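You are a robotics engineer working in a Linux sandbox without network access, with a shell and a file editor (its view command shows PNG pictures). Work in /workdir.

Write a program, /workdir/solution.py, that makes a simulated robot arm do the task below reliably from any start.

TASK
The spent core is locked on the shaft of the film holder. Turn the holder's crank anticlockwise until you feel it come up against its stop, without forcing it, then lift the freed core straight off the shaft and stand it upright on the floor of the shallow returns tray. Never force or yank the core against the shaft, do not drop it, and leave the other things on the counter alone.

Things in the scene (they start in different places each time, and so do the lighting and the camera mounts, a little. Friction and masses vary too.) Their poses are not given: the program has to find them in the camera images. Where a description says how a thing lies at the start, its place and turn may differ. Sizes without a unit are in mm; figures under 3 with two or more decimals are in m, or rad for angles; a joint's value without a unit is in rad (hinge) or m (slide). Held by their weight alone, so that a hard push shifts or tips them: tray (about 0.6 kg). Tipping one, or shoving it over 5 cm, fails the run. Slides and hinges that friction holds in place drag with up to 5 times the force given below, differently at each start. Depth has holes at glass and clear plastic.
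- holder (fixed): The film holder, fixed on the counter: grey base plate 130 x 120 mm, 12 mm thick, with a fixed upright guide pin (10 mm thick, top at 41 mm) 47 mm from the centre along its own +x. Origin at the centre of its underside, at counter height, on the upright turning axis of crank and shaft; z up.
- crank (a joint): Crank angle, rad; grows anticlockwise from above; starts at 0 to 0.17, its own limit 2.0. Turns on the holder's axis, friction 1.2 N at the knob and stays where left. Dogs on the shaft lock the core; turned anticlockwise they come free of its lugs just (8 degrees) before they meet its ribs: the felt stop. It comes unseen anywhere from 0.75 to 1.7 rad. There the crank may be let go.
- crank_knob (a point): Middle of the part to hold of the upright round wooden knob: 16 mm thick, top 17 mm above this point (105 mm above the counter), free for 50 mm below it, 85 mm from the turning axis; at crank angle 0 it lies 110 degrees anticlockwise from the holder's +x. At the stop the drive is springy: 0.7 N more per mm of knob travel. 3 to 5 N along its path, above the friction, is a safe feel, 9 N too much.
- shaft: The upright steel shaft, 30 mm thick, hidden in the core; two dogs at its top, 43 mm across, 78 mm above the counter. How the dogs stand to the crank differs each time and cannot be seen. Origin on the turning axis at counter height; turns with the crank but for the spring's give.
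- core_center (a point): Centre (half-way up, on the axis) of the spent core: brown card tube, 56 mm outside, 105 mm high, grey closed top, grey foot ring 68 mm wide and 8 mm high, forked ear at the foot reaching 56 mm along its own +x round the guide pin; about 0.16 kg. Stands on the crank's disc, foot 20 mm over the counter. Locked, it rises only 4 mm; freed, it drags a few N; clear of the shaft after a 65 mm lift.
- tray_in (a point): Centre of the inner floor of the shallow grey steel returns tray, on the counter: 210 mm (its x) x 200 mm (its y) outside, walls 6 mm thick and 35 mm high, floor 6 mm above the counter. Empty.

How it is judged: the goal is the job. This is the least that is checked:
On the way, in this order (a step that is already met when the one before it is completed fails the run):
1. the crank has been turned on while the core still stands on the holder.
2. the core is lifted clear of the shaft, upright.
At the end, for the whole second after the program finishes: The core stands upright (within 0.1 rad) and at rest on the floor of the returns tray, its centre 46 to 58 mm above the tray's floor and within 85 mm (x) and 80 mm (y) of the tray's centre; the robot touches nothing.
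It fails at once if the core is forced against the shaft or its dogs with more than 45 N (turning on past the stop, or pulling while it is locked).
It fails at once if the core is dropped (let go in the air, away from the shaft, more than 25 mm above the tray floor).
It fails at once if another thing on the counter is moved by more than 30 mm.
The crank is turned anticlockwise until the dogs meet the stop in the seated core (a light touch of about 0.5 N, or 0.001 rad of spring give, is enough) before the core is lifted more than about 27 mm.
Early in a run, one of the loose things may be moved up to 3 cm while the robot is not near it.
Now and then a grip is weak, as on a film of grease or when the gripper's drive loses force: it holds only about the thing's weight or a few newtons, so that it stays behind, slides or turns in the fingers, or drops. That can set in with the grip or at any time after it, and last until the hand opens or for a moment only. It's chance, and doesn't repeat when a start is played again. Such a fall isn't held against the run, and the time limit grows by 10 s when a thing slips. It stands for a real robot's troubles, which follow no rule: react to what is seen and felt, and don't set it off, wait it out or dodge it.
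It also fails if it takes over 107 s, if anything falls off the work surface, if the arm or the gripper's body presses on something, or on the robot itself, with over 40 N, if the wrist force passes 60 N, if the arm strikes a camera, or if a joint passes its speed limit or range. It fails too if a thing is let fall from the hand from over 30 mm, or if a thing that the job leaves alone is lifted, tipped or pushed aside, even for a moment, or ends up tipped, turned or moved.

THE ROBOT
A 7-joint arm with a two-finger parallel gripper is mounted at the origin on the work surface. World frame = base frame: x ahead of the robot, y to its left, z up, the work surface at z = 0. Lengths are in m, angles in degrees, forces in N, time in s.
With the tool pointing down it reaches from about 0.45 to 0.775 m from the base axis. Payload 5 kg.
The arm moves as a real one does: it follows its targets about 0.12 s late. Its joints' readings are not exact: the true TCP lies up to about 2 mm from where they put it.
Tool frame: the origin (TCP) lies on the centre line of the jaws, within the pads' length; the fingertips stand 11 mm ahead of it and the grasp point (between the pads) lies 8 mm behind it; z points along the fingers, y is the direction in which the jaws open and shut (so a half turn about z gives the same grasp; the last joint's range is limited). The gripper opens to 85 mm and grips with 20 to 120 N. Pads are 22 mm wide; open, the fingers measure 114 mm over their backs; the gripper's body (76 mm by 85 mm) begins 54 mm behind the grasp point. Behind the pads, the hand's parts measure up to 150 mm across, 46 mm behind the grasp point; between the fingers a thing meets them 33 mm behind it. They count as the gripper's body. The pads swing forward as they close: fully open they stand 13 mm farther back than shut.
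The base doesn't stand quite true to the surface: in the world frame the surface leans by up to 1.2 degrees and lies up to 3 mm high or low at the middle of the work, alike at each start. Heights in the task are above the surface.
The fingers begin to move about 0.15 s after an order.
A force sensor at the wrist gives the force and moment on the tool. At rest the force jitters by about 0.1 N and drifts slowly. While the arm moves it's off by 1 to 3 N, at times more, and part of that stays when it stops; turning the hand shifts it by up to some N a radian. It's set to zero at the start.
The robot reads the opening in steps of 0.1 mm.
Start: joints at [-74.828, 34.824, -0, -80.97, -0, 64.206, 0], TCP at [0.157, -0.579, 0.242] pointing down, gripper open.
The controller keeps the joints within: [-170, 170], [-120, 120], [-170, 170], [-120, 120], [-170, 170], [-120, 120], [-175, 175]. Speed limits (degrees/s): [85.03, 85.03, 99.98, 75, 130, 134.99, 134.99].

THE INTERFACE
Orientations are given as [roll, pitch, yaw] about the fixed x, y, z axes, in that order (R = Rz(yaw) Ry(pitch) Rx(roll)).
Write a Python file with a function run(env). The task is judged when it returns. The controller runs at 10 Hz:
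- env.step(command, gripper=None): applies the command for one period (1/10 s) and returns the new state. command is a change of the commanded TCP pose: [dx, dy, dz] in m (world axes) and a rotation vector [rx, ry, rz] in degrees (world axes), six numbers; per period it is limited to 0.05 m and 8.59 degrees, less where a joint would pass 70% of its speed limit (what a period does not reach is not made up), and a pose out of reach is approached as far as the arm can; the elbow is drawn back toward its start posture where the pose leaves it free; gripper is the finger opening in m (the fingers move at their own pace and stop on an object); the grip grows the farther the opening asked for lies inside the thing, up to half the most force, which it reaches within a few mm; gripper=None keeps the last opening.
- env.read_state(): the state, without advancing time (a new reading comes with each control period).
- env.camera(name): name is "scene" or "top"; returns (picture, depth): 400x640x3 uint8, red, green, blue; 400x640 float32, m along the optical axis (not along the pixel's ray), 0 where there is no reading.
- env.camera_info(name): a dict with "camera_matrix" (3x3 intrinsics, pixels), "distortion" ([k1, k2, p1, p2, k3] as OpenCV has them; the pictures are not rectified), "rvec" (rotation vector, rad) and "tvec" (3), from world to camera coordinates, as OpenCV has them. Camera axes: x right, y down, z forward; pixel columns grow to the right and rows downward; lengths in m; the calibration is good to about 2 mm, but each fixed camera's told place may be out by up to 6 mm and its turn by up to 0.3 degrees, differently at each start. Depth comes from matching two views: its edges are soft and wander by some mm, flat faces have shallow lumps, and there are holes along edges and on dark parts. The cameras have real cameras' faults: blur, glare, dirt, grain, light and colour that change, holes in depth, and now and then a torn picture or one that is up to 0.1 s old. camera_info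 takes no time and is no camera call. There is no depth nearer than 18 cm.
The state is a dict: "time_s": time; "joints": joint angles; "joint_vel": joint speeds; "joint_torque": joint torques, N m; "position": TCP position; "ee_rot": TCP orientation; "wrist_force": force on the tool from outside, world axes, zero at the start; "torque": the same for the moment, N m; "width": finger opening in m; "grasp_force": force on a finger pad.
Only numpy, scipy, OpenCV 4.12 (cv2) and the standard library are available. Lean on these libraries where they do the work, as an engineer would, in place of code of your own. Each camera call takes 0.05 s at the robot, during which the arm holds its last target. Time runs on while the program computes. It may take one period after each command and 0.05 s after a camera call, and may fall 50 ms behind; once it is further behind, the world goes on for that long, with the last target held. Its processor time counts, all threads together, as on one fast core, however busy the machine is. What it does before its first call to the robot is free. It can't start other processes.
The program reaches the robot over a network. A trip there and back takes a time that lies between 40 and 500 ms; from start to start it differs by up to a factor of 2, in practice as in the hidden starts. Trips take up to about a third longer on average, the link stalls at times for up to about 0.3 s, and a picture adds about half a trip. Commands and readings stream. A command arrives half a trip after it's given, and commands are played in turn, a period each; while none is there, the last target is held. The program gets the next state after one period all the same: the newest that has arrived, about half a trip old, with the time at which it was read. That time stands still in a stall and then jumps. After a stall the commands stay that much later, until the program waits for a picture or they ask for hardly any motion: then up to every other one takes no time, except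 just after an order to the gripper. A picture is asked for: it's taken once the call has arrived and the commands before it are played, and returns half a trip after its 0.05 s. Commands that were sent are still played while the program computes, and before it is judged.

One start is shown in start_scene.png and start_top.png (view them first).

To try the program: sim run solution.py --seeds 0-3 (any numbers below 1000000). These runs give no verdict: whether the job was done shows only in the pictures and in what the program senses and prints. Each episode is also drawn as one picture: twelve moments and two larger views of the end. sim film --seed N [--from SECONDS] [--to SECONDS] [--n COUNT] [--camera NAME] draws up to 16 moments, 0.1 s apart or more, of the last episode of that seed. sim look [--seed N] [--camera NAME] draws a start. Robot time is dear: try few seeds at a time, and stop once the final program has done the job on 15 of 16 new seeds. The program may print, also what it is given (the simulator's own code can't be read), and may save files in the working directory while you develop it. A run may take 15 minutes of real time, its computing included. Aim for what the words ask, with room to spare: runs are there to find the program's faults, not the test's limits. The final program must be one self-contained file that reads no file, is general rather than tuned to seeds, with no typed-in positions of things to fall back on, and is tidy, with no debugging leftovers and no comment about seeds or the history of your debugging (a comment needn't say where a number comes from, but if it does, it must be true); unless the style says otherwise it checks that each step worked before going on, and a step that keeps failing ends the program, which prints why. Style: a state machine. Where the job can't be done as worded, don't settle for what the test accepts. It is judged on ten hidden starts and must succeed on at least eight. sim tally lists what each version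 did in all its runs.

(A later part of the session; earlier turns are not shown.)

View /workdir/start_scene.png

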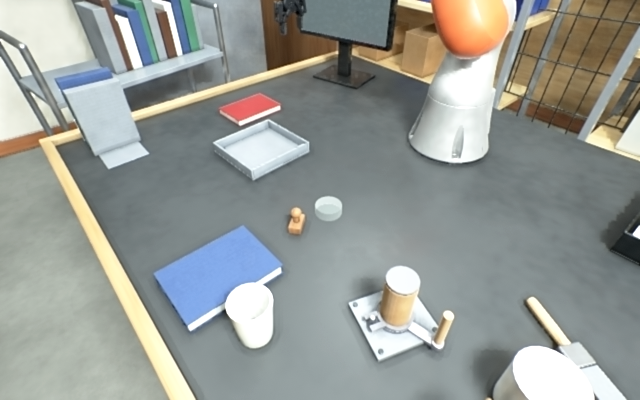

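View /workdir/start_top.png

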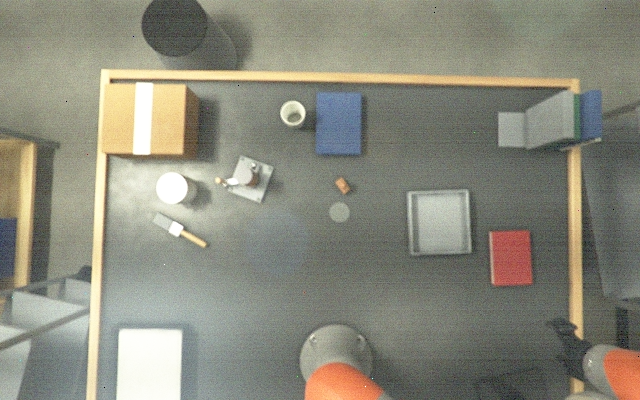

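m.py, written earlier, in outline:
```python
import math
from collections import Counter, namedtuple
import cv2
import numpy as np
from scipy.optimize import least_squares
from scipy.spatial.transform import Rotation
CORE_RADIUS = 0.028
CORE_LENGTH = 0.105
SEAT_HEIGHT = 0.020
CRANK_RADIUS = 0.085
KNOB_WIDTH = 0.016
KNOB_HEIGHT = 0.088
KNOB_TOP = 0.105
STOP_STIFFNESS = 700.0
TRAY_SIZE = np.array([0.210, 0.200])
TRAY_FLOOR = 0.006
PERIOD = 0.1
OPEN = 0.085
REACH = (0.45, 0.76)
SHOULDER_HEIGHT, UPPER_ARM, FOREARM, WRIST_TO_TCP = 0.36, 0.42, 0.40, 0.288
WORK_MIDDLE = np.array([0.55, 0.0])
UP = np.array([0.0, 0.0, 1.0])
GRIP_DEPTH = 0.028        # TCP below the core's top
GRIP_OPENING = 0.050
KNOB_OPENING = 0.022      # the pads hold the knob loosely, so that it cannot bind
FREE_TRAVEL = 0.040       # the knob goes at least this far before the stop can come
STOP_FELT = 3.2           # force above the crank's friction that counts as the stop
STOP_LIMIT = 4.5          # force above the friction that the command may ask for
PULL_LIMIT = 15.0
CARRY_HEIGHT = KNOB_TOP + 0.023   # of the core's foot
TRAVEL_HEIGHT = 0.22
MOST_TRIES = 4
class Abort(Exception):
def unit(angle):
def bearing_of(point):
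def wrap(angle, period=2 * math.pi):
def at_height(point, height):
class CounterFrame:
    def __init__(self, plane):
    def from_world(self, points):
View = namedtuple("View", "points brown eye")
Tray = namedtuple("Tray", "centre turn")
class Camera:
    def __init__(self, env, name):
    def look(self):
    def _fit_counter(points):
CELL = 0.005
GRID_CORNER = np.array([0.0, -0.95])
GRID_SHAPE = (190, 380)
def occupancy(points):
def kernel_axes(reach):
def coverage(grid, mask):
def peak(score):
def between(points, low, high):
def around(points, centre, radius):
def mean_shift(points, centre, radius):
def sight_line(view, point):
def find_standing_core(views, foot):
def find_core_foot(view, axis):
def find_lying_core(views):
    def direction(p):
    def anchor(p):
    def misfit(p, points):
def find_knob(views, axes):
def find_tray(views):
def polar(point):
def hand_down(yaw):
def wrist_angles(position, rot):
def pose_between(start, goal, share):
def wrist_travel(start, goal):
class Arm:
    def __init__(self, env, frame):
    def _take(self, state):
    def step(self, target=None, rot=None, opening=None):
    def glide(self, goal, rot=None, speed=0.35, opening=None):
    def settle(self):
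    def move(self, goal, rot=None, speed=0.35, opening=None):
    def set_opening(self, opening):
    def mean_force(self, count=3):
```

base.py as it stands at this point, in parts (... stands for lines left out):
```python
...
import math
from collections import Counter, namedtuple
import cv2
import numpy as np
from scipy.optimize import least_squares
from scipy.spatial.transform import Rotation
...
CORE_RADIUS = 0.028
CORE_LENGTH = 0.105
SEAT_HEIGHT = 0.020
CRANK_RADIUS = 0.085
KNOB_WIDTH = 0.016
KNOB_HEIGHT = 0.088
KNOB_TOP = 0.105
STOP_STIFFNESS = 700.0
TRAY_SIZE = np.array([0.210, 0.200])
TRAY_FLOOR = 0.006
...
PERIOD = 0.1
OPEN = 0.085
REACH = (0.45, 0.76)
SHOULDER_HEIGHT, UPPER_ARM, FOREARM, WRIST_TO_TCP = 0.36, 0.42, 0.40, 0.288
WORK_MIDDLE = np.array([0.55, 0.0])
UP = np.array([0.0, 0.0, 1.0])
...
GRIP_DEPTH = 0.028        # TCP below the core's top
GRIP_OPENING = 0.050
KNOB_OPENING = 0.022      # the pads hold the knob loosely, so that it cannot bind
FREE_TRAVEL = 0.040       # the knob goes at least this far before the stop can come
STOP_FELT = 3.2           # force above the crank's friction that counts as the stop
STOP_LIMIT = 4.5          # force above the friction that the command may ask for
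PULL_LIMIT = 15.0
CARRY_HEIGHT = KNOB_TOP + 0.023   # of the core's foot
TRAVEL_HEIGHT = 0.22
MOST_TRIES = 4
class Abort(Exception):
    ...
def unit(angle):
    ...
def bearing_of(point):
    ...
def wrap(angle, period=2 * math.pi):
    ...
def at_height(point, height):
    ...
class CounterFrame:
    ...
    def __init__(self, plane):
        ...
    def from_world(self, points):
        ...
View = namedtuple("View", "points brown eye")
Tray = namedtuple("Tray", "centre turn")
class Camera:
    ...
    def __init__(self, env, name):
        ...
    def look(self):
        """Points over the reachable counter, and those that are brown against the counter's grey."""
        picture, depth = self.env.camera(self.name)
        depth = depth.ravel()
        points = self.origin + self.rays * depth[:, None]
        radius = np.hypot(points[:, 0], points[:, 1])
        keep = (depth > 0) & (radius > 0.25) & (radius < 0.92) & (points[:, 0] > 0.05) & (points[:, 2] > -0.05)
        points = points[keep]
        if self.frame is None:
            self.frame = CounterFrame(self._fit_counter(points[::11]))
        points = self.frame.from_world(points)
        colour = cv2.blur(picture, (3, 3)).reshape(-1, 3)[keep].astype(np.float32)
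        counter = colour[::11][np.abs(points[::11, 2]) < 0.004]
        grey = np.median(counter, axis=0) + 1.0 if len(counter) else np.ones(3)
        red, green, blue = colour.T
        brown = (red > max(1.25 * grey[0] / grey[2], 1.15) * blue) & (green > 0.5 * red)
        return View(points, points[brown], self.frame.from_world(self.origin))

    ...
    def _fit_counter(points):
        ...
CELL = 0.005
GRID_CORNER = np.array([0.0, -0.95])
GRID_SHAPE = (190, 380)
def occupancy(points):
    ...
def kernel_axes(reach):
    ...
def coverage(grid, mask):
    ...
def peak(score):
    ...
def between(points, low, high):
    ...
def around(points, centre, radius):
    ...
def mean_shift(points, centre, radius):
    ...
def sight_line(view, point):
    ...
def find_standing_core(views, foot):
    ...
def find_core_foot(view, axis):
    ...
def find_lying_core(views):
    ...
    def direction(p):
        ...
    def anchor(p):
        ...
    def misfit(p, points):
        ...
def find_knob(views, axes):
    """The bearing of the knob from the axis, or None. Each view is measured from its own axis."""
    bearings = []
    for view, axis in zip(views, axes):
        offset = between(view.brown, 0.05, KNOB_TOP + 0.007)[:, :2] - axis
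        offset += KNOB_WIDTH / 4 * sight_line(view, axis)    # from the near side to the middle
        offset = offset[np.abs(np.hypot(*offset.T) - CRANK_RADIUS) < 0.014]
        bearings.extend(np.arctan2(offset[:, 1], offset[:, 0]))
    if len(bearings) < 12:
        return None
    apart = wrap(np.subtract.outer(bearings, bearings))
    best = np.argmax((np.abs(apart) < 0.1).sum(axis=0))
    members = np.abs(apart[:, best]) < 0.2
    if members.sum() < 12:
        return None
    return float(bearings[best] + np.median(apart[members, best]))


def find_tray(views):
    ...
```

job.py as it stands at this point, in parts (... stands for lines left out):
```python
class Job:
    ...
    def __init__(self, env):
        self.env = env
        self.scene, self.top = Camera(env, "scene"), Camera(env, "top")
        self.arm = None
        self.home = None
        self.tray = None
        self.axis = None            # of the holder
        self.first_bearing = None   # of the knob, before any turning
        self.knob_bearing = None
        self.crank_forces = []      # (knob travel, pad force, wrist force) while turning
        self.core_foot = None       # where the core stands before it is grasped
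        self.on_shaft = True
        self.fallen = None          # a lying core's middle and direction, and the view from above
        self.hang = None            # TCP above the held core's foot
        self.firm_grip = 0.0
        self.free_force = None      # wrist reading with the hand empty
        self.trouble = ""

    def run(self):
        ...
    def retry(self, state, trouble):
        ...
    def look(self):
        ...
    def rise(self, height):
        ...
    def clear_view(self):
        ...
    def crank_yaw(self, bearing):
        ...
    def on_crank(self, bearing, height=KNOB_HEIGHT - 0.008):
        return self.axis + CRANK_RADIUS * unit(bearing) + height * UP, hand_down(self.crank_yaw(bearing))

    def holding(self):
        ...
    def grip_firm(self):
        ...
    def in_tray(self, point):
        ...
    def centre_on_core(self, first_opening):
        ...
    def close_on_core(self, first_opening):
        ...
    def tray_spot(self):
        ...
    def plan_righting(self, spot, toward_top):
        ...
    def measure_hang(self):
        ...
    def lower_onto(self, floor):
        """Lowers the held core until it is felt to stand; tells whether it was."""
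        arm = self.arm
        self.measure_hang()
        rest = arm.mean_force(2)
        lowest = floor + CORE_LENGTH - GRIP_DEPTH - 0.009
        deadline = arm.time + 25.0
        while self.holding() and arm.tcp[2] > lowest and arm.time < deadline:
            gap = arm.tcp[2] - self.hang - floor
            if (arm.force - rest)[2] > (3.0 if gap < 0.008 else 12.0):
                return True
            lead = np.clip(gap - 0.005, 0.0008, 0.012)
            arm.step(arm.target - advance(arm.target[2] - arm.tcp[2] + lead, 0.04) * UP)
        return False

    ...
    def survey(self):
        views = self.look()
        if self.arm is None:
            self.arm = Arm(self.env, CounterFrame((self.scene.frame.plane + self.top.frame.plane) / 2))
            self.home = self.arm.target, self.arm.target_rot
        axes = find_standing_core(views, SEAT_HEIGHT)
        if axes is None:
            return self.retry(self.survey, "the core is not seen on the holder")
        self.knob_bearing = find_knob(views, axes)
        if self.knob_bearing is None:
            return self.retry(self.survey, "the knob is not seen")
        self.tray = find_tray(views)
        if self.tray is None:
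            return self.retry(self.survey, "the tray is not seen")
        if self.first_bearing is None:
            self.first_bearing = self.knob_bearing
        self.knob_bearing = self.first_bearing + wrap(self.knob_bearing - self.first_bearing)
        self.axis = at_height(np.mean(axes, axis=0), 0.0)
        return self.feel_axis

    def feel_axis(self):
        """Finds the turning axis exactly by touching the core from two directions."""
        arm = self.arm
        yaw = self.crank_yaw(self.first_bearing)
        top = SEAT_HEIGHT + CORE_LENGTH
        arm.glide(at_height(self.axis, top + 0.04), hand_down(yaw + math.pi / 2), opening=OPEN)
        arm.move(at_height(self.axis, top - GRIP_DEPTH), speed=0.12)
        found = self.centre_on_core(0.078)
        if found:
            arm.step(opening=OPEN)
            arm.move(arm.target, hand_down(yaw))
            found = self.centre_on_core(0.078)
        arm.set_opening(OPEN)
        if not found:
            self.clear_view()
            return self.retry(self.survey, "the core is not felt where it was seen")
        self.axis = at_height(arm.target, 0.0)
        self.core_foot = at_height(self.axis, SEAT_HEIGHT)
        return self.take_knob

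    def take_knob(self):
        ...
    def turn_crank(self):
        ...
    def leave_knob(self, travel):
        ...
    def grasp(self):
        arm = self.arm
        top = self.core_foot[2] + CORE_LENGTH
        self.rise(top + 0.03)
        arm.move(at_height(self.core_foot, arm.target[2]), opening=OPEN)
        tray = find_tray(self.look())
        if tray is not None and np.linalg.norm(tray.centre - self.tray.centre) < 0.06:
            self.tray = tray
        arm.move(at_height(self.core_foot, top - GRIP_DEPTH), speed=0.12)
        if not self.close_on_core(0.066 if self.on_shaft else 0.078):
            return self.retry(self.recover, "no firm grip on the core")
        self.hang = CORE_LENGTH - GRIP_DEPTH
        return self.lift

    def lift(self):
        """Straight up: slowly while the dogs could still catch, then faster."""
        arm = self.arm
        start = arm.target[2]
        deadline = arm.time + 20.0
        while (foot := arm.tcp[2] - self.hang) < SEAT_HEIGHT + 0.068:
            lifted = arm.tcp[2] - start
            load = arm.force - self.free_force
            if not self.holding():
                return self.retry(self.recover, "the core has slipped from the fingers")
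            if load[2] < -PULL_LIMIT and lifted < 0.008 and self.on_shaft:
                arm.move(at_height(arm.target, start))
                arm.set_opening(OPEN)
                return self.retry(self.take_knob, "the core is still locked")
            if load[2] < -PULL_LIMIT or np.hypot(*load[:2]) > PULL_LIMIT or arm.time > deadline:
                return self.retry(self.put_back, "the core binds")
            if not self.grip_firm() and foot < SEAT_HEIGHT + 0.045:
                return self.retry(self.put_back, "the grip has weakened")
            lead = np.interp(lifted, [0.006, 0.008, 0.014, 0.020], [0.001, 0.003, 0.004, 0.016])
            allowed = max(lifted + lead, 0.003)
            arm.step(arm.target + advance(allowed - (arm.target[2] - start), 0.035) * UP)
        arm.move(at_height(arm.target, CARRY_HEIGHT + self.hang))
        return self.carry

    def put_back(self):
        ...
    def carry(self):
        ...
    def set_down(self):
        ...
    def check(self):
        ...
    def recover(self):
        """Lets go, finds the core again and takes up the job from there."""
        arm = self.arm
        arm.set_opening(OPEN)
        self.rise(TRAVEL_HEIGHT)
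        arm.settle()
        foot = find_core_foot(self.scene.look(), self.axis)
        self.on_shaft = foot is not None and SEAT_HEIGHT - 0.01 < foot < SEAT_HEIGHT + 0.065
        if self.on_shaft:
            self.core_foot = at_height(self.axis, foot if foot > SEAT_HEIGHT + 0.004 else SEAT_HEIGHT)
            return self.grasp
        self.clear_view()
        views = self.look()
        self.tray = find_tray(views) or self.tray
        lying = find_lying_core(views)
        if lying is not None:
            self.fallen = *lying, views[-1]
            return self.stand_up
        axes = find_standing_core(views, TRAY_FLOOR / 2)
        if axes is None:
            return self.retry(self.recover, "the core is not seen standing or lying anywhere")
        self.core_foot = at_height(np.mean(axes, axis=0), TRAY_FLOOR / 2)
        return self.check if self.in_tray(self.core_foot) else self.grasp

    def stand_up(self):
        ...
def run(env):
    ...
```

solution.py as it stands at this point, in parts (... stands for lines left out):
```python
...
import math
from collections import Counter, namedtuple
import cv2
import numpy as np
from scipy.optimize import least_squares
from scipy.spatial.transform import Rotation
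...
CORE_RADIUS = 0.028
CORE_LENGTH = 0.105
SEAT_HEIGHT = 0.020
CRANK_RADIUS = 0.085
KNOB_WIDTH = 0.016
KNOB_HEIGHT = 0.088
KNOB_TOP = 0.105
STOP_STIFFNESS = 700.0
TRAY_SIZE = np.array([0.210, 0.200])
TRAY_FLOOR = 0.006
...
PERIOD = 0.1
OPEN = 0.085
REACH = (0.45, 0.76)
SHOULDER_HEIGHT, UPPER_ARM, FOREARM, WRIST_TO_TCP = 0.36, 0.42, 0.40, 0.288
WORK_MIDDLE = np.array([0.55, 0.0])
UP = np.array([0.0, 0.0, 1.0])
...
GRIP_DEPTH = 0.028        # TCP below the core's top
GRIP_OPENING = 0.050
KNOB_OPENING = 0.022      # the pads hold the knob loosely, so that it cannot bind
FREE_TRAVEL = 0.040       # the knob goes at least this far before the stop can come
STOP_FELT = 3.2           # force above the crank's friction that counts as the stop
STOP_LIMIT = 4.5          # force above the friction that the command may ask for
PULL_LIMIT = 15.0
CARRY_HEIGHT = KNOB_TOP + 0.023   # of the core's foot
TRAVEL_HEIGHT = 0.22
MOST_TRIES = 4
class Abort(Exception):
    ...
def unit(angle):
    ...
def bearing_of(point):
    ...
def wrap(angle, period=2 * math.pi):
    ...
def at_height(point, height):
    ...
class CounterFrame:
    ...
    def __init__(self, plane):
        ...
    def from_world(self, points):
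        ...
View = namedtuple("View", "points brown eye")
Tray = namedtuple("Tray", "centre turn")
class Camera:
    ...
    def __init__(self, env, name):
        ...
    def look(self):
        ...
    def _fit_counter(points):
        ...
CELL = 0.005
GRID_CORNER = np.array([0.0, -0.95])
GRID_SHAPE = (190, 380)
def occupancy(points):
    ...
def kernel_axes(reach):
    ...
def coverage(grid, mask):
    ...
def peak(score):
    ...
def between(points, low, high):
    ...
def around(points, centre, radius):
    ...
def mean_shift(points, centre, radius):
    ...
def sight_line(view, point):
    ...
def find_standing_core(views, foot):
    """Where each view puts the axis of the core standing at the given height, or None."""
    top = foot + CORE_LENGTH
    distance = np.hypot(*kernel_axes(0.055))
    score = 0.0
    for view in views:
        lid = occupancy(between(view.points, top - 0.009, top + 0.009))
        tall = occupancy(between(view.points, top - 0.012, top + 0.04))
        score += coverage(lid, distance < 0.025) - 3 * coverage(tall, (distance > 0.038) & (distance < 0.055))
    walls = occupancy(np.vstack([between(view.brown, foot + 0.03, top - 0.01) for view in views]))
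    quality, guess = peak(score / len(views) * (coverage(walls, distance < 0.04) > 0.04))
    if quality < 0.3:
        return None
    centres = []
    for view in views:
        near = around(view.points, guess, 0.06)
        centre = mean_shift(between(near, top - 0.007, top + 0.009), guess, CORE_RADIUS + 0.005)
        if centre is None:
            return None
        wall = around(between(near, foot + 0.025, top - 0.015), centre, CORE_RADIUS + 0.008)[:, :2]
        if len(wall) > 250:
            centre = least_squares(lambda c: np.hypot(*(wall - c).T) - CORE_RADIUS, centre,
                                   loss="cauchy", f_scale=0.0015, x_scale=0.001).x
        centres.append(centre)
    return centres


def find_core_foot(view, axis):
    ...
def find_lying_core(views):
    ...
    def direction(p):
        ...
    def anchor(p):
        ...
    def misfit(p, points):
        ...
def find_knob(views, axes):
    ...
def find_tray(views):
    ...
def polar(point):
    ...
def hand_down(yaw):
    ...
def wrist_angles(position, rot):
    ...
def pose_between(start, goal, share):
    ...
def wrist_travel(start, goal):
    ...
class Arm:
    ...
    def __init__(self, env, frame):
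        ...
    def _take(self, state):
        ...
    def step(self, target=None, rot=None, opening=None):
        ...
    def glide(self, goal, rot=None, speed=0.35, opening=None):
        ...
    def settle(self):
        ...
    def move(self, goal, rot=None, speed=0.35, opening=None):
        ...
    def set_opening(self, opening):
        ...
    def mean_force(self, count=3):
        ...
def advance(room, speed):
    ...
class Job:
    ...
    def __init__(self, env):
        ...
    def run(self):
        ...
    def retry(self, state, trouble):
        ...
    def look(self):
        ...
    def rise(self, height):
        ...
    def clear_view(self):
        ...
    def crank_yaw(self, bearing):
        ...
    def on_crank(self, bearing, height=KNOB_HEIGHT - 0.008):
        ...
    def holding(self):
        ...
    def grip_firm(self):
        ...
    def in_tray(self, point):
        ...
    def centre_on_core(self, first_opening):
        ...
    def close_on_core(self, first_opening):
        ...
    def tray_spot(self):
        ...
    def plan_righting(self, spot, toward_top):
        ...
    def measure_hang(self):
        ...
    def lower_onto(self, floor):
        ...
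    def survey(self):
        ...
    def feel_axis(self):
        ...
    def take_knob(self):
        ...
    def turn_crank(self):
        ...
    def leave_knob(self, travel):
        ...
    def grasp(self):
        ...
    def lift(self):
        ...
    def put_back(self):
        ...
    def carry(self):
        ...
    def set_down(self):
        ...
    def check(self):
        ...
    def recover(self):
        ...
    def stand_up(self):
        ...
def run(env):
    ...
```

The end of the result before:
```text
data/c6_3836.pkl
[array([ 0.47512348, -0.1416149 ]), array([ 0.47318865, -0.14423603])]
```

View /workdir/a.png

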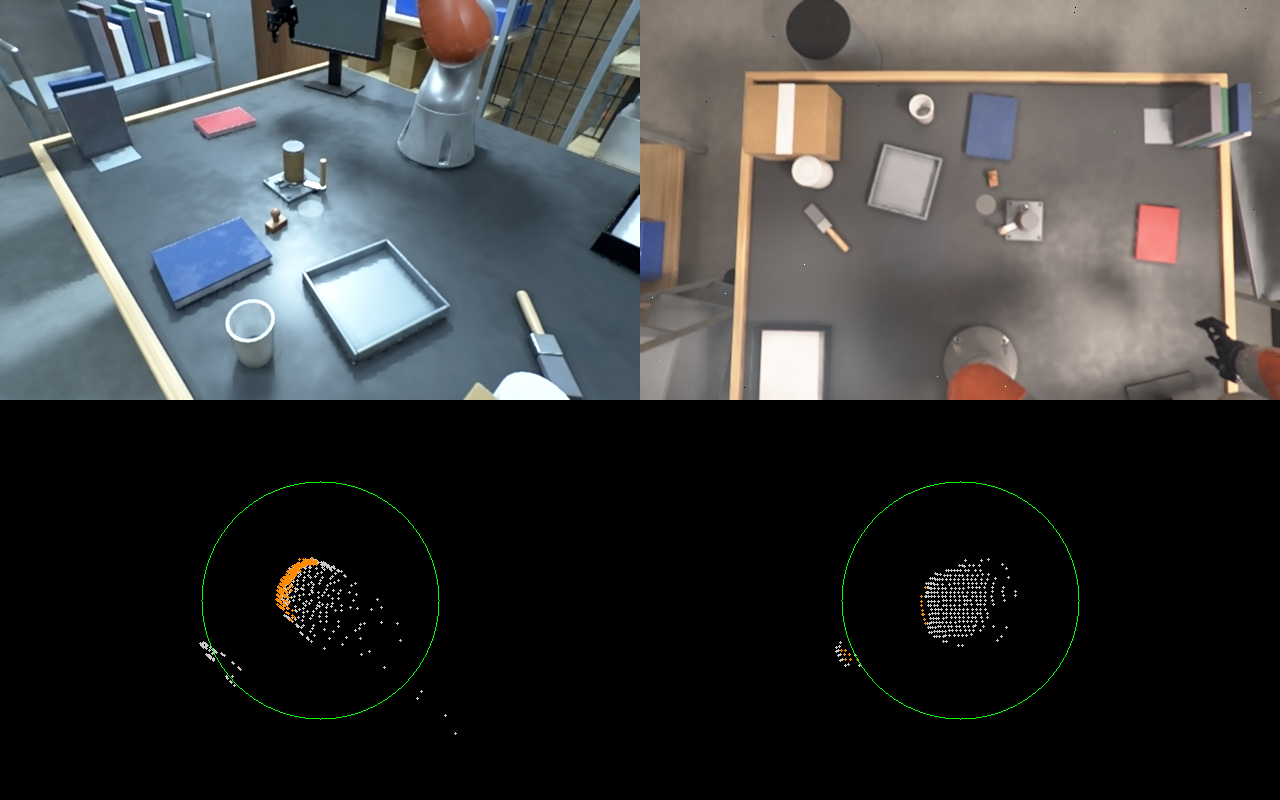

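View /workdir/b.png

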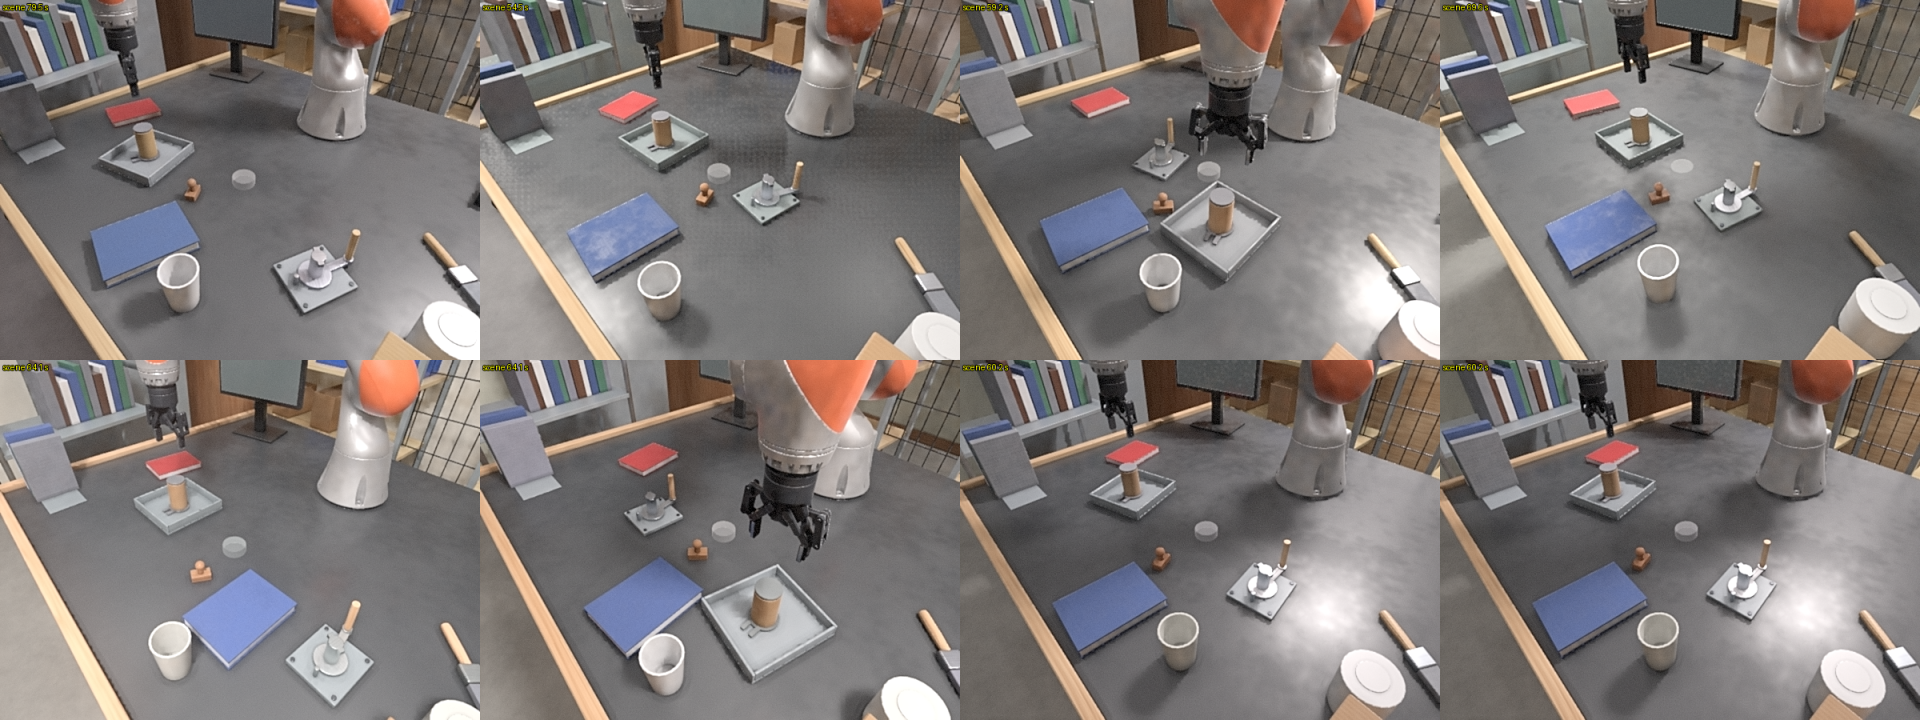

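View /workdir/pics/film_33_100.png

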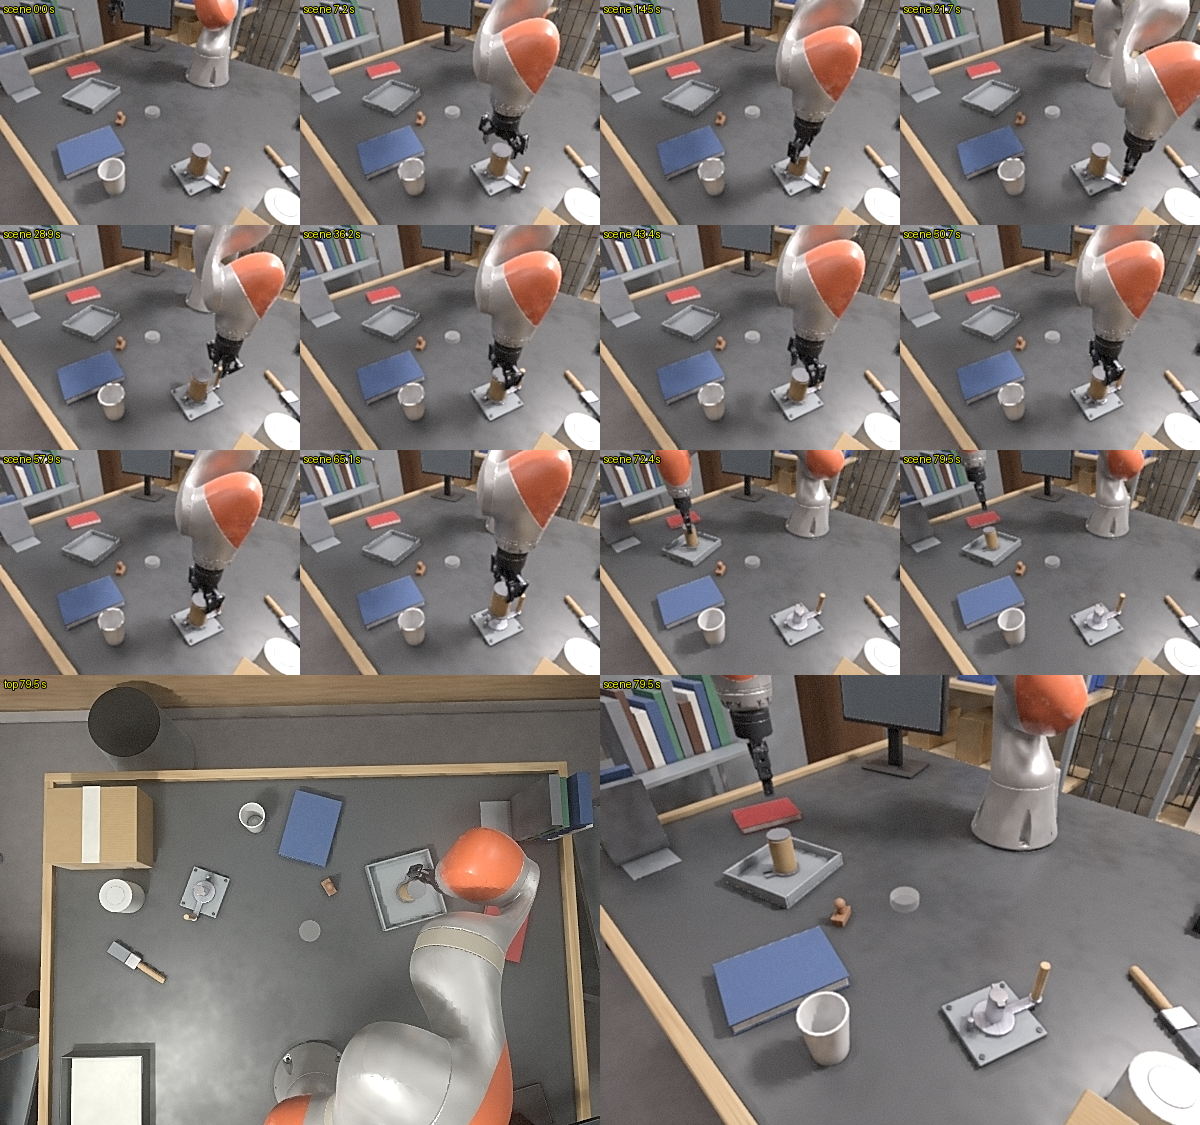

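```bash
cd /workdir; python3 - <<'E'
s=open('base.py').read()
s=s.replace("        offset = between(view.brown, 0.05, KNOB_TOP + 0.007)[:, :2] - axis\n","        points = np.vstack([view.points, view.brown])    # wood-coloured points count twice\n        offset = between(points, 0.055, KNOB_TOP + 0.007)[:, :2] - axis\n")
s=s.replace("grey[2], 1.15)","grey[2], 1.06)")
open('base.py','w').write(s)
s=open('job.py').read()
s=s.replace('''        return self.axis + CRANK_RADIUS * unit(bearing) + height * UP, hand_down(self.crank_yaw(bearing))
''','''        """The hand's pose at the knob. Close to the base it leans toward the axis, to stay in reach."""
        position = self.axis + CRANK_RADIUS * unit(bearing) + height * UP
        lean = math.asin(max(REACH[0] - polar(position)[0], 0.0) / WRIST_TO_TCP)
        tilt = Rotation.from_rotvec(-lean * unit(bearing + math.pi / 2))
        return position, tilt * hand_down(self.crank_yaw(bearing))
''')
s=s.replace('''        arm.move(at_height(self.core_foot, arm.target[2]), opening=OPEN)
''','''        yaw = arm.target_rot.as_euler("xyz")[2]
        arm.move(at_height(self.core_foot, arm.target[2]), hand_down(yaw), opening=OPEN)
''')
s=s.replace("(3.0 if gap < 0.008 else 12.0)","(3.0 if gap < 0.010 else 12.0)").replace("np.clip(gap - 0.005,","np.clip(gap - 0.007,")
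s=s.replace('''self.retry(self.put_back, "the grip has weakened")''','''self.retry(self.put_back, f"the grip has sunk from {self.firm_grip:.0f} to {arm.grip:.0f} N")''')
s=s.replace('''        self.axis = at_height(np.mean(axes, axis=0), 0.0)
        return self.feel_axis''','''        self.axis = at_height(np.mean(axes, axis=0), 0.0)
        self.seen_seat = find_core_foot(views[0], axes[0]) or SEAT_HEIGHT
        return self.feel_axis''')
s=s.replace('''        self.on_shaft = foot is not None and SEAT_HEIGHT - 0.01 < foot < SEAT_HEIGHT + 0.065
        if self.on_shaft:
            self.core_foot = at_height(self.axis, foot if foot > SEAT_HEIGHT + 0.004 else SEAT_HEIGHT)
''','''        self.on_shaft = foot is not None and -0.01 < foot - self.seen_seat < 0.065
        if self.on_shaft:
            self.core_foot = at_height(self.axis, SEAT_HEIGHT + max(foot - self.seen_seat - 0.002, 0.0))
''')
s=s.replace("        self.first_bearing = None ","        self.seen_seat = None       # the seated core's foot height as the scene camera sees it\n        self.first_bearing = None ")
s=s.replace("Finds the turning axis exactly by","Refines the turning axis by")
open('job.py','w').write(s)
E
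cat base.py arm.py > m.py; cat > v7.py <<'E'
from m import *
import pickle,glob
class Env:
    def __init__(s,d): s.d=d
    def camera_info(s,n): return s.d['info'][n] if 'info' in s.d else s.d[n+'_info']
    def camera(s,n): return [p[2] for p in s.d['pics'] if p[0]==n][0] if 'pics' in s.d else s.d[n][0]
for f in sorted(glob.glob('data/*')+glob.glob('logs/*')):
    e=Env(pickle.load(open(f,'rb')));v=[Camera(e,n).look() for n in('scene','top')]
    a=find_standing_core(v,.02)
    print(f,np.round(np.mean(a,0),3),np.round(np.degrees([find_knob(v,a),find_knob(v[:1],a[:1]) or 0,find_knob(v[1:],a[1:]) or 0]),1),round(find_core_foot(v[0],a[0]),4),find_standing_core(v,.003) is not None,find_lying_core(v))
print(Rotation.from_rotvec(-.1*unit(math.pi+math.pi/2)).apply([0,0,1]))
E
python3 v7.py; cat base.py arm.py job.py log.py > t.py; sim run t.py --seeds 101
```

```text
data/c0_867.pkl [ 0.628 -0.332] [120.7 121.7 119.4] 0.0196 True None
data/c1_869.pkl [0.596 0.178] [98.2 98.5 95.7] 0.0196 False None
data/c2_866.pkl [0.53  0.232] [86.2 86.3 85.4] 0.0219 False None
data/c3_865.pkl [ 0.627 -0.274] [127.4 127.5 127.2] 0.0204 False None
data/c4_2108.pkl [ 0.604 -0.303] [113.  114.1 105.5] 0.0187 False None
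data/c5_2105.pkl [0.657 0.155] [97.2 97.6 93.5] 0.0218 False None
data/c6_3836.pkl [ 0.474 -0.143] [117.2 117.1 117.3] 0.0228 False None
logs/0_6939.pkl [ 0.628 -0.332] [120.2 120.5 118.9] 0.0186 True None
logs/10_16998.pkl [ 0.607 -0.137] [121.4 121.5 121. ] 0.0197 False None
logs/11_16995.pkl [ 0.489 -0.191] [112.8 113.  112.2] 0.0188 False None
logs/12_16999.pkl [0.51 0.24] [95.  95.1 93.3] 0.0198 False None
logs/13_16994.pkl [0.565 0.317] [92.2 92.4 90.8] 0.0228 False None
logs/14_21814.pkl [0.497 0.22 ] [90.9 91.1 88.3] 0.0213 False None
logs/15_23172.pkl [ 0.664 -0.218] [111.5 111.2 112.6] 0.0206 False None
logs/16_23173.pkl [ 0.501 -0.084] [110.5 111.    0. ] 0.0196 False None
logs/17_25752.pkl [0.498 0.22 ] [90.6 90.7 89.5] 0.0219 False None
logs/18_26809.pkl [0.5   0.171] [120.  120.3 118.9] 0.025 False None
logs/1_6938.pkl [0.596 0.178] [97.7 98.5 94.1] 0.0196 False None
logs/2_8389.pkl [0.532 0.232] [87.3 87.4 86.6] 0.0228 False None
logs/3_9449.pkl [0.656 0.155] [98.3 98.4 94.3] 0.0216 False None
logs/4_10633.pkl [ 0.474 -0.181] [ 96.6  95.8 100.1] 0.0199 False None
logs/5_10632.pkl [ 0.526 -0.134] [104.6 104.5   0. ] 0.0197 False None
logs/6_10636.pkl [0.514 0.197] [101.4 101.4 101.2] 0.0239 False None
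logs/7_10631.pkl [0.498 0.22 ] [89.7 90.  89.3] 0.0214 False None
logs/8_12045.pkl [ 0.634 -0.205] [118.8 119.2 118.1] 0.022 False None
logs/9_11991.pkl [ 0.499 -0.303] [136.6 135.9 137. ] 0.0209 False None
[ 9.98334166e-02 -1.83391011e-17  9.95004165e-01]
seed 101: stopped at 1.03 s: the program stopped with an error, or used up its computing time (1.03 s, 0.42 s of it while the program computed)
  peaks (forces smoothed over 0.04 s; joint_speed as a share of its limit): {'wrist_N': 0.03, 'joint_speed': 0.0}
  printed:
    Traceback (most recent call last):
      File "/workdir/t.py", line 882, in run
        try: _run(s)
             ~~~~^^^
      File "/workdir/t.py", line 849, in run
        Job(env).run()
        ~~~~~~~~~~~~^^
      File "/workdir/t.py", line 476, in run
        state = state()
      File "/workdir/t.py", line 866, in g
        print('  [%s %.1f]'%(n,self.arm.time if self.arm else 0),end=''); return f(self)
                                                                                 ~^^^^^^
      File "/workdir/t.py", line 637, in survey
        self.seen_seat = find_core_foot(views[0], axes[0]) or SEAT_HEIGHT
                         ~~~~~~~~~~~~~~^^^^^^^^^^^^^^^^^^^
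      File "/workdir/t.py", line 871, in find_core_foot
        r=_ff(v,a); print(' (foot',r and round(r*1e3,1),'exp',round(a[2]*1e3-77,1),')',end=''); return r
                                                                    ~^^^
    IndexError: index 2 is out of bounds for axis 0 with size 2
      [survey 0.0]logs/19_4735.pkl
1 run
```

```bash
cd /workdir; sed -i 's/round(a\[2\]\*1e3-77,1)/round(a[-1]*1e3-77,1)/' log.py; cat > v8.py <<'E'
exec(open('v7.py').read().split('for f in')[0])
for f in sorted(glob.glob('data/*')+glob.glob('logs/*')):
    e=Env(pickle.load(open(f,'rb')));v=[Camera(e,n).look() for n in('scene','top')]
    for foot in(.02,.003):
        a=find_standing_core(v,foot)
        if a is None: continue
        g=np.mean(a,0);n=[sum(len(around(between(V[k],foot+.03,foot+.095),g,.045)) for V in v) for k in(0,1)]
        print(foot,np.round(g,2),n,round(n[1]/n[0],2),end=' | ')
    print()
E
python3 v8.py; cat base.py arm.py job.py log.py > t.py; sim run t.py --seeds 101
```

```text
0.02 [ 0.63 -0.33] [633, 522] 0.82 | 0.003 [0.59 0.58] [1075, 2] 0.0 | 
0.02 [0.6  0.18] [779, 678] 0.87 | 
0.02 [0.53 0.23] [774, 593] 0.77 | 
0.02 [ 0.63 -0.27] [637, 549] 0.86 | 
0.02 [ 0.6 -0.3] [569, 493] 0.87 | 
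0.02 [0.66 0.16] [775, 632] 0.82 | 
0.02 [ 0.47 -0.14] [506, 363] 0.72 | 
0.02 [ 0.63 -0.33] [572, 495] 0.87 | 0.003 [0.59 0.57] [1333, 187] 0.14 | 
0.02 [ 0.61 -0.14] [607, 496] 0.82 | 
0.02 [ 0.49 -0.19] [527, 461] 0.87 | 
0.02 [0.51 0.24] [851, 747] 0.88 | 
0.02 [0.56 0.32] [906, 694] 0.77 | 
0.02 [0.5  0.22] [770, 599] 0.78 | 
0.02 [ 0.66 -0.22] [644, 569] 0.88 | 
0.02 [ 0.5  -0.08] [521, 430] 0.83 | 
0.02 [0.5  0.22] [760, 602] 0.79 | 
0.02 [0.5  0.17] [705, 560] 0.79 | 
0.02 [ 0.47 -0.14] [519, 363] 0.7 | 
0.02 [0.6  0.18] [767, 671] 0.87 | 
0.02 [0.53 0.23] [728, 588] 0.81 | 
0.02 [0.66 0.16] [776, 620] 0.8 | 
0.02 [ 0.47 -0.18] [497, 414] 0.83 | 
0.02 [ 0.53 -0.13] [538, 461] 0.86 | 
0.02 [0.51 0.2 ] [793, 615] 0.78 | 
0.02 [0.5  0.22] [771, 600] 0.78 | 
0.02 [ 0.63 -0.21] [634, 556] 0.88 | 
0.02 [ 0.5 -0.3] [450, 378] 0.84 | 
seed 101: ran (58.97 s, 0.5 s of it while the program computed)
  peaks (forces smoothed over 0.04 s; joint_speed as a share of its limit): {'wrist_N': 16.6, 'joint_speed': 0.47}
  printed:
      [survey 0.0] (foot 23.5 exp -219.2 )  [feel_axis 0.6] (shift 0.0) (shift 0.0)  [take_knob 17.8]  [turn_crank 21.8]stop felt after 1.10 rad
      [grasp 31.9] (shift 1.2)  [lift 38.9]  [carry 46.0] (foot 129.6 exp 128.0 )  [set_down 49.7] (foot 52.7 exp 51.0 )  [check 57.3]the core stands in the tray
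    logs/20_4767.pkl
seed 101 drawn, picture: /workdir/pics/film_36_101.png
1 run
```

```bash
cd /workdir; python3 - <<'E'
s=open('base.py').read()
s=s.replace('''    if quality < 0.3:
        return None
''','''    wall = around(between(np.vstack([view.points for view in views]), foot + 0.03, top - 0.01), guess, 0.045)
    if quality < 0.3 or len(around(brown, guess, 0.045)) < 0.3 * len(wall):
        return None
''')
s=s.replace('''    walls = occupancy(np.vstack([between(view.brown, foot + 0.03, top - 0.01) for view in views]))
    quality, guess = peak(score / len(views) * (coverage(walls, distance < 0.04) > 0.04))
''','''    brown = between(np.vstack([view.brown for view in views]), foot + 0.03, top - 0.01)
    quality, guess = peak(score / len(views) * (coverage(occupancy(brown), distance < 0.04) > 0.04))
''')
open('base.py','w').write(s)
E
cat base.py arm.py > m.py; python3 v8.py | cut -c1-70 | awk '{print NF}' | sort | uniq -c; python3 - <<'E'
import pickle,numpy as np
for f in ['20_4767','17_25752','18_26809']:
    L=pickle.load(open('/workdir/logs/%s.pkl'%f,'rb'))['log']
    k=[s for _,_,s in L if abs(s['width']-.022)<.002]
    g=np.array([2*s['grasp_force'] for s in k]);print(f,'friction',np.median(g).round(2),'peak',g.max().round(2),'q4',min(s['joints'][3] for _,_,s in L).round(1),'wrist',max(np.linalg.norm(s['wrist_force']) for s in k).round(1))
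E
cat base.py arm.py job.py > solution.py; sim run solution.py --seeds 200-207
```

```text
     12 7
     16 8
20_4767 friction 4.6 peak 8.36 q4 -115.2 wrist 8.0
17_25752 friction 3.19 peak 6.97 q4 -110.3 wrist 9.2
18_26809 friction 3.14 peak 6.85 q4 -114.3 wrist 7.4
seed 200: ran (63.86 s, 0.53 s of it while the program computed)
  peaks (forces smoothed over 0.04 s; joint_speed as a share of its limit): {'wrist_N': 14.89, 'joint_speed': 0.5}
  printed:
    stop felt after 1.17 rad
    the core stands in the tray
seed 201: ran (75.88 s, 0.61 s of it while the program computed)
  peaks (forces smoothed over 0.04 s; joint_speed as a share of its limit): {'wrist_N': 10.2, 'joint_speed': 0.52}
  printed:
    stop felt after 1.10 rad
    the grip has sunk from 63 to 28 N; going on with put_back
    the core stands in the tray
seed 202: ran (75.85 s, 0.84 s of it while the program computed)
  peaks (forces smoothed over 0.04 s; joint_speed as a share of its limit): {'wrist_N': 18.55, 'joint_speed': 0.47}
  printed:
    stop felt after 1.23 rad
    the grip has sunk from 63 to 9 N; going on with put_back
    the core stands in the tray
seed 203: ran (63.3 s, 0.42 s of it while the program computed)
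  peaks (forces smoothed over 0.04 s; joint_speed as a share of its limit): {'wrist_N': 14.29, 'joint_speed': 0.51}
  printed:
    stop felt after 1.42 rad
    the core stands in the tray
seed 204: ran (61.68 s, 0.46 s of it while the program computed)
  peaks (forces smoothed over 0.04 s; joint_speed as a share of its limit): {'wrist_N': 21.82, 'joint_speed': 0.51}
  printed:
    stop felt after 1.57 rad
    the core stands in the tray
seed 205: ran (67.93 s, 0.88 s of it while the program computed)
  peaks (forces smoothed over 0.04 s; joint_speed as a share of its limit): {'wrist_N': 11.18, 'joint_speed': 0.49}
  printed:
    stop felt after 0.86 rad
    the grip has sunk from 63 to 18 N; going on with put_back
    the core stands in the tray
seed 206: ran (58.79 s, 0.62 s of it while the program computed)
  peaks (forces smoothed over 0.04 s; joint_speed as a share of its limit): {'wrist_N': 16.41, 'joint_speed': 0.5}
  printed:
    stop felt after 1.05 rad
    the core stands in the tray
seed 207: ran (62.93 s, 0.55 s of it while the program computed)
  peaks (forces smoothed over 0.04 s; joint_speed as a share of its limit): {'wrist_N': 20.87, 'joint_speed': 0.49}
  printed:
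    stop felt after 1.62 rad
    the core stands in the tray
seed 200 drawn, picture: /workdir/pics/film_44_200.png
seed 201 drawn, picture: /workdir/pics/film_44_201.png
seed 202 drawn, picture: /workdir/pics/film_44_202.png
seed 203 drawn, picture: /workdir/pics/film_44_203.png
seed 204 drawn, picture: /workdir/pics/film_44_204.png
seed 205 drawn, picture: /workdir/pics/film_44_205.png
seed 206 drawn, picture: /workdir/pics/film_44_206.png
seed 207 drawn, picture: /workdir/pics/film_44_207.png
8 run
```

```bash
cd /workdir; sim run solution.py --seeds 208-215 | grep -v drawn; python3 -c "
import cv2,numpy as np,glob
t=[cv2.imread(sorted(glob.glob('pics/film_*_%d.png'%s))[-1])[675:,600:] for s in range(200,216)]
cv2.imwrite('b.png',cv2.resize(np.vstack([np.hstack(t[i:i+4]) for i in range(0,16,4)]),None,fx=.8,fy=.8,interpolation=cv2.INTER_AREA))"; sim tally
```

View /workdir/b.png

```text
seed 208: ran (64.96 s, 0.5 s of it while the program computed)
  peaks (forces smoothed over 0.04 s; joint_speed as a share of its limit): {'wrist_N': 20.8, 'joint_speed': 0.53}
  printed:
    stop felt after 0.92 rad
    the core stands in the tray
seed 209: ran (74.03 s, 0.93 s of it while the program computed)
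  peaks (forces smoothed over 0.04 s; joint_speed as a share of its limit): {'wrist_N': 14.25, 'joint_speed': 0.51}
  printed:
    stop felt after 0.90 rad
    the grip has sunk from 63 to 40 N; going on with put_back
    no firm grip on the core; going on with recover
    the core stands in the tray
seed 210: ran (54.49 s, 0.46 s of it while the program computed)
  peaks (forces smoothed over 0.04 s; joint_speed as a share of its limit): {'wrist_N': 22.07, 'joint_speed': 0.49}
  printed:
    stop felt after 0.96 rad
    the core stands in the tray
seed 211: ran (55.16 s, 0.48 s of it while the program computed)
  peaks (forces smoothed over 0.04 s; joint_speed as a share of its limit): {'wrist_N': 12.71, 'joint_speed': 0.48}
  printed:
    stop felt after 0.91 rad
    the core stands in the tray
seed 212: ran (61.81 s, 0.42 s of it while the program computed)
  peaks (forces smoothed over 0.04 s; joint_speed as a share of its limit): {'wrist_N': 16.98, 'joint_speed': 0.5}
  printed:
    stop felt after 1.48 rad
    the core stands in the tray
seed 213: ran (58.87 s, 0.49 s of it while the program computed)
  peaks (forces smoothed over 0.04 s; joint_speed as a share of its limit): {'wrist_N': 17.57, 'joint_speed': 0.52}
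  printed:
    stop felt after 1.41 rad
    the core stands in the tray
seed 214: ran (70.14 s, 1.93 s of it while the program computed)
  peaks (forces smoothed over 0.04 s; joint_speed as a share of its limit): {'wrist_N': 21.76, 'joint_speed': 0.49}
  printed:
    stop felt after 1.13 rad
    the core is not seen standing in the tray; going on with recover
    the core is not seen standing or lying anywhere; going on with recover
    the core is not seen standing or lying anywhere; going on with recover
    the core is not seen standing or lying anywhere; going on with recover
    the core is not seen standing or lying anywhere; going on with recover
    stopped: recover keeps failing: the core is not seen standing or lying anywhere
seed 215: ran (59.38 s, 0.55 s of it while the program computed)
  peaks (forces smoothed over 0.04 s; joint_speed as a share of its limit): {'wrist_N': 25.25, 'joint_speed': 0.49}
  printed:
    stop felt after 0.85 rad
    the core stands in the tray
8 run
version 1, cap.py: 7 runs, on seeds 0-5,101; peak wrist force 0 N, highest fall 0 mm, largest shift of a thing to be left alone 0 mm
version 2, t.py: 2 runs, on seeds 2-3; peak wrist force 10 N, highest fall 0 mm, largest shift of a thing to be left alone 0 mm
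version 3, t.py: 2 runs, on seeds 0,4; peak wrist force 21 N, highest fall 0 mm, largest shift of a thing to be left alone 0 mm
version 4, t.py: 6 runs, on seeds 10-15; peak wrist force 24 N, highest fall 0 mm, largest shift of a thing to be left alone 0 mm
version 5, t.py: 4 runs, on seeds 20-23; peak wrist force 16 N, highest fall 103 mm, largest shift of a thing to be left alone 93 mm
version 6, t.py: 1 runs, on seeds 11; peak wrist force 27 N, highest fall 0 mm, largest shift of a thing to be left alone 0 mm
version 7, t2.py: 2 runs, on seeds 31-32; peak wrist force 17 N, highest fall 0 mm, largest shift of a thing to be left alone 0 mm
version 8, t.py: 2 runs, on seeds 11,33; peak wrist force 24 N, highest fall 0 mm, largest shift of a thing to be left alone 0 mm
version 9, solution.py: 8 runs, on seeds 100-107; peak wrist force 24 N, highest fall 3 mm, largest shift of a thing to be left alone 0 mm
version 10, t.py: 1 runs, on seeds 101; peak wrist force 0 N, highest fall 0 mm, largest shift of a thing to be left alone 0 mm
version 11, t.py: 1 runs, on seeds 101; peak wrist force 17 N, highest fall 0 mm, largest shift of a thing to be left alone 0 mm
version 12, solution.py as it stands: 16 runs, on seeds 200-215; peak wrist force 25 N, highest fall 0 mm, largest shift of a thing to be left alone 0 mm
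```

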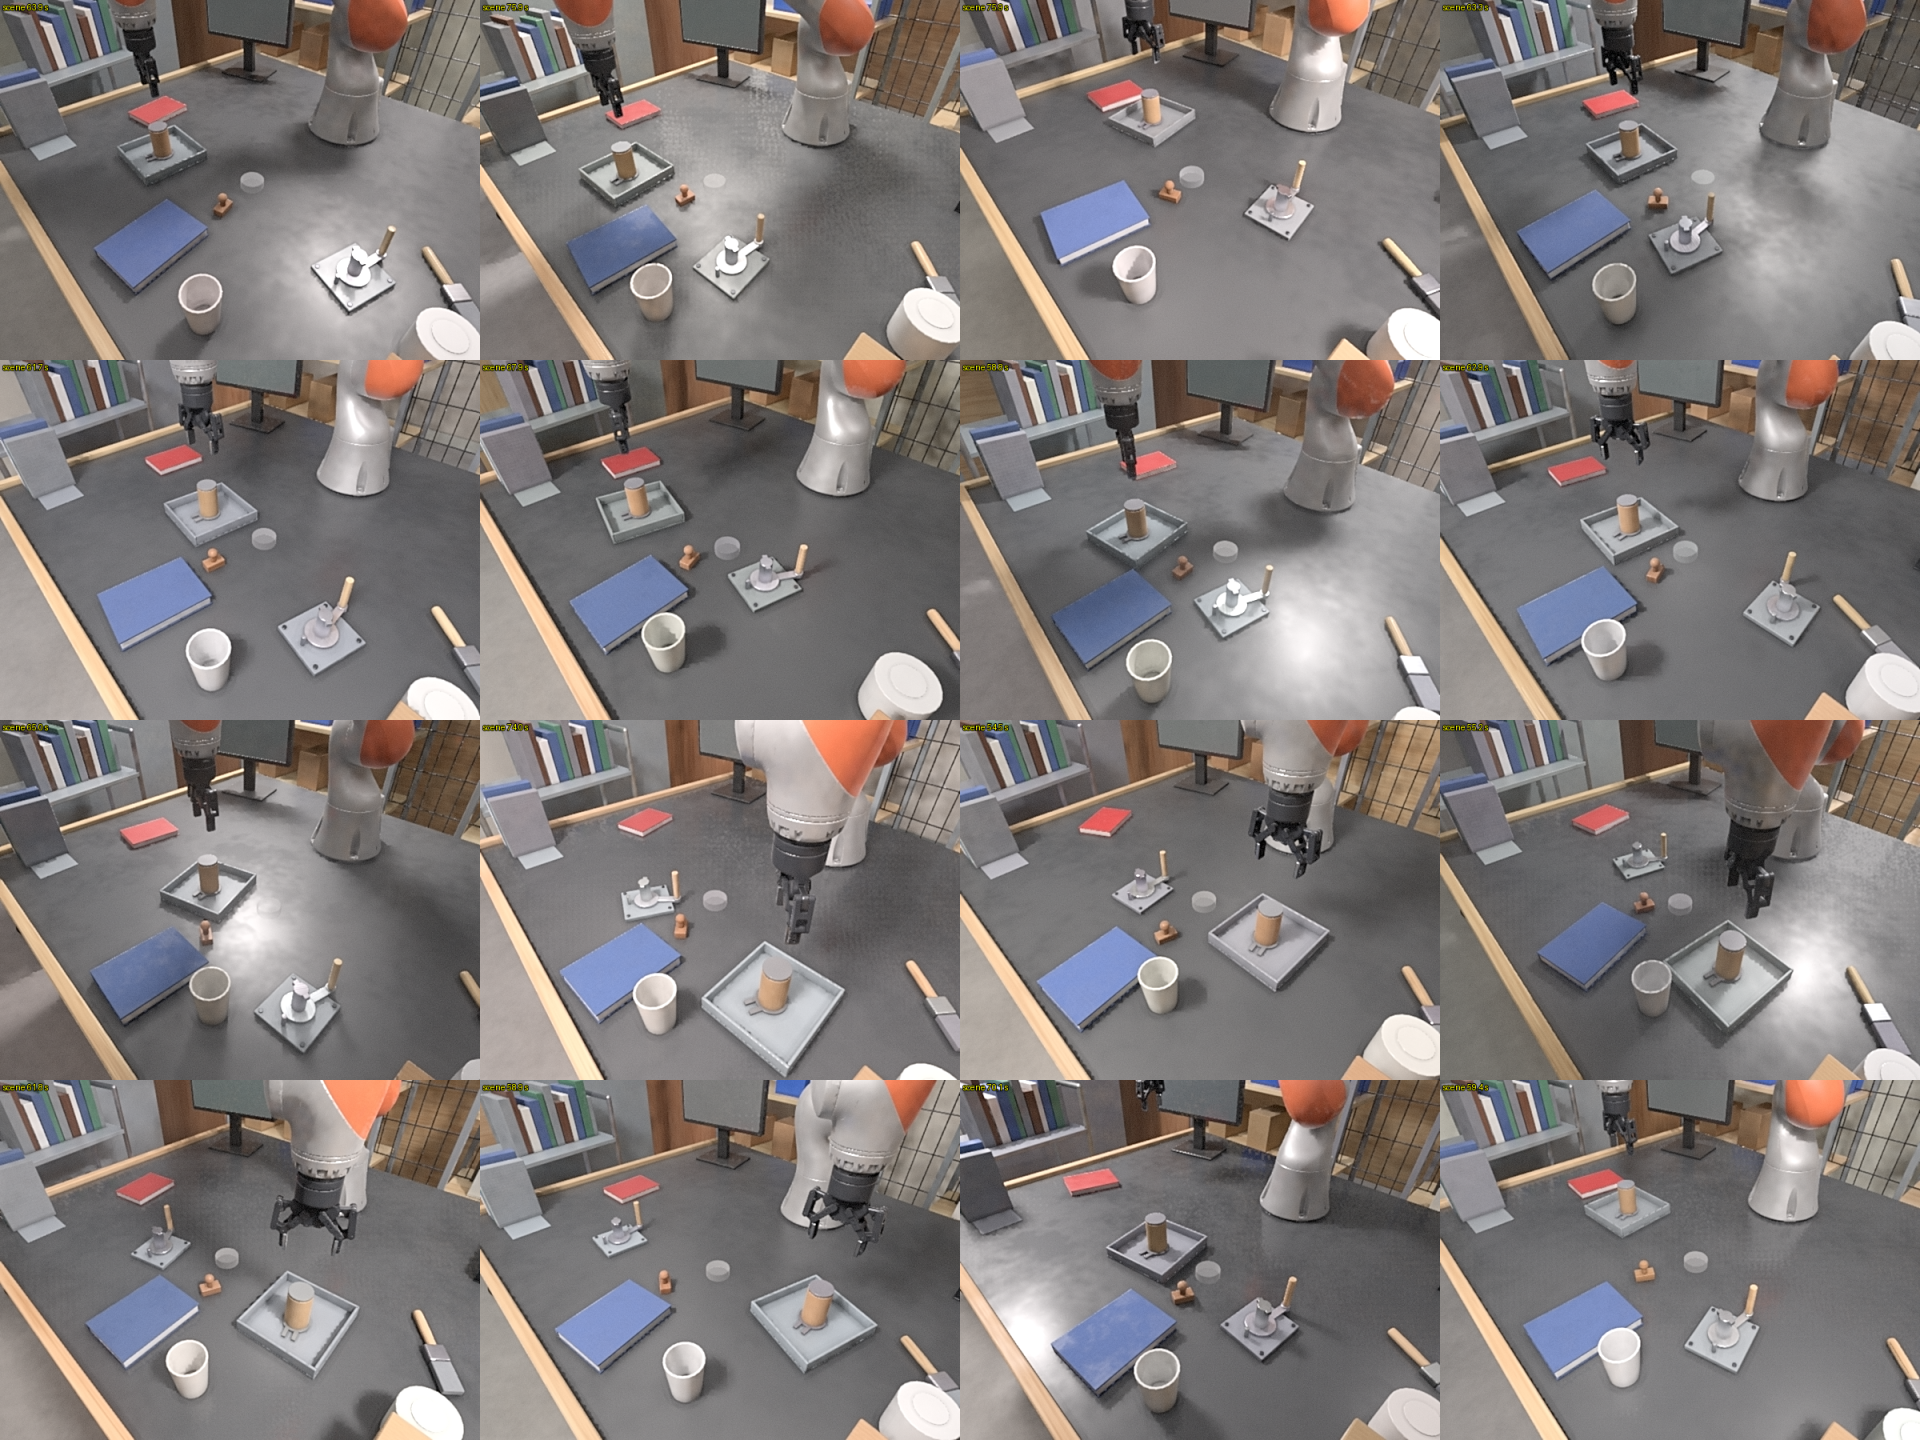

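```bash
cd /workdir; rm -rf data logs __pycache__ a.png b.png c.png o?.txt; ls *.py | grep -v '^solution.py$' | xargs rm; ls; grep -nE 'seed|open\(|pickle' solution.py; sim tally | tail -1
```

```text
pics
solution.py
start_scene.png
start_top.png
version 12, solution.py as it stands: 16 runs, on seeds 200-215; peak wrist force 25 N, highest fall 0 mm, largest shift of a thing to be left alone 0 mm
```

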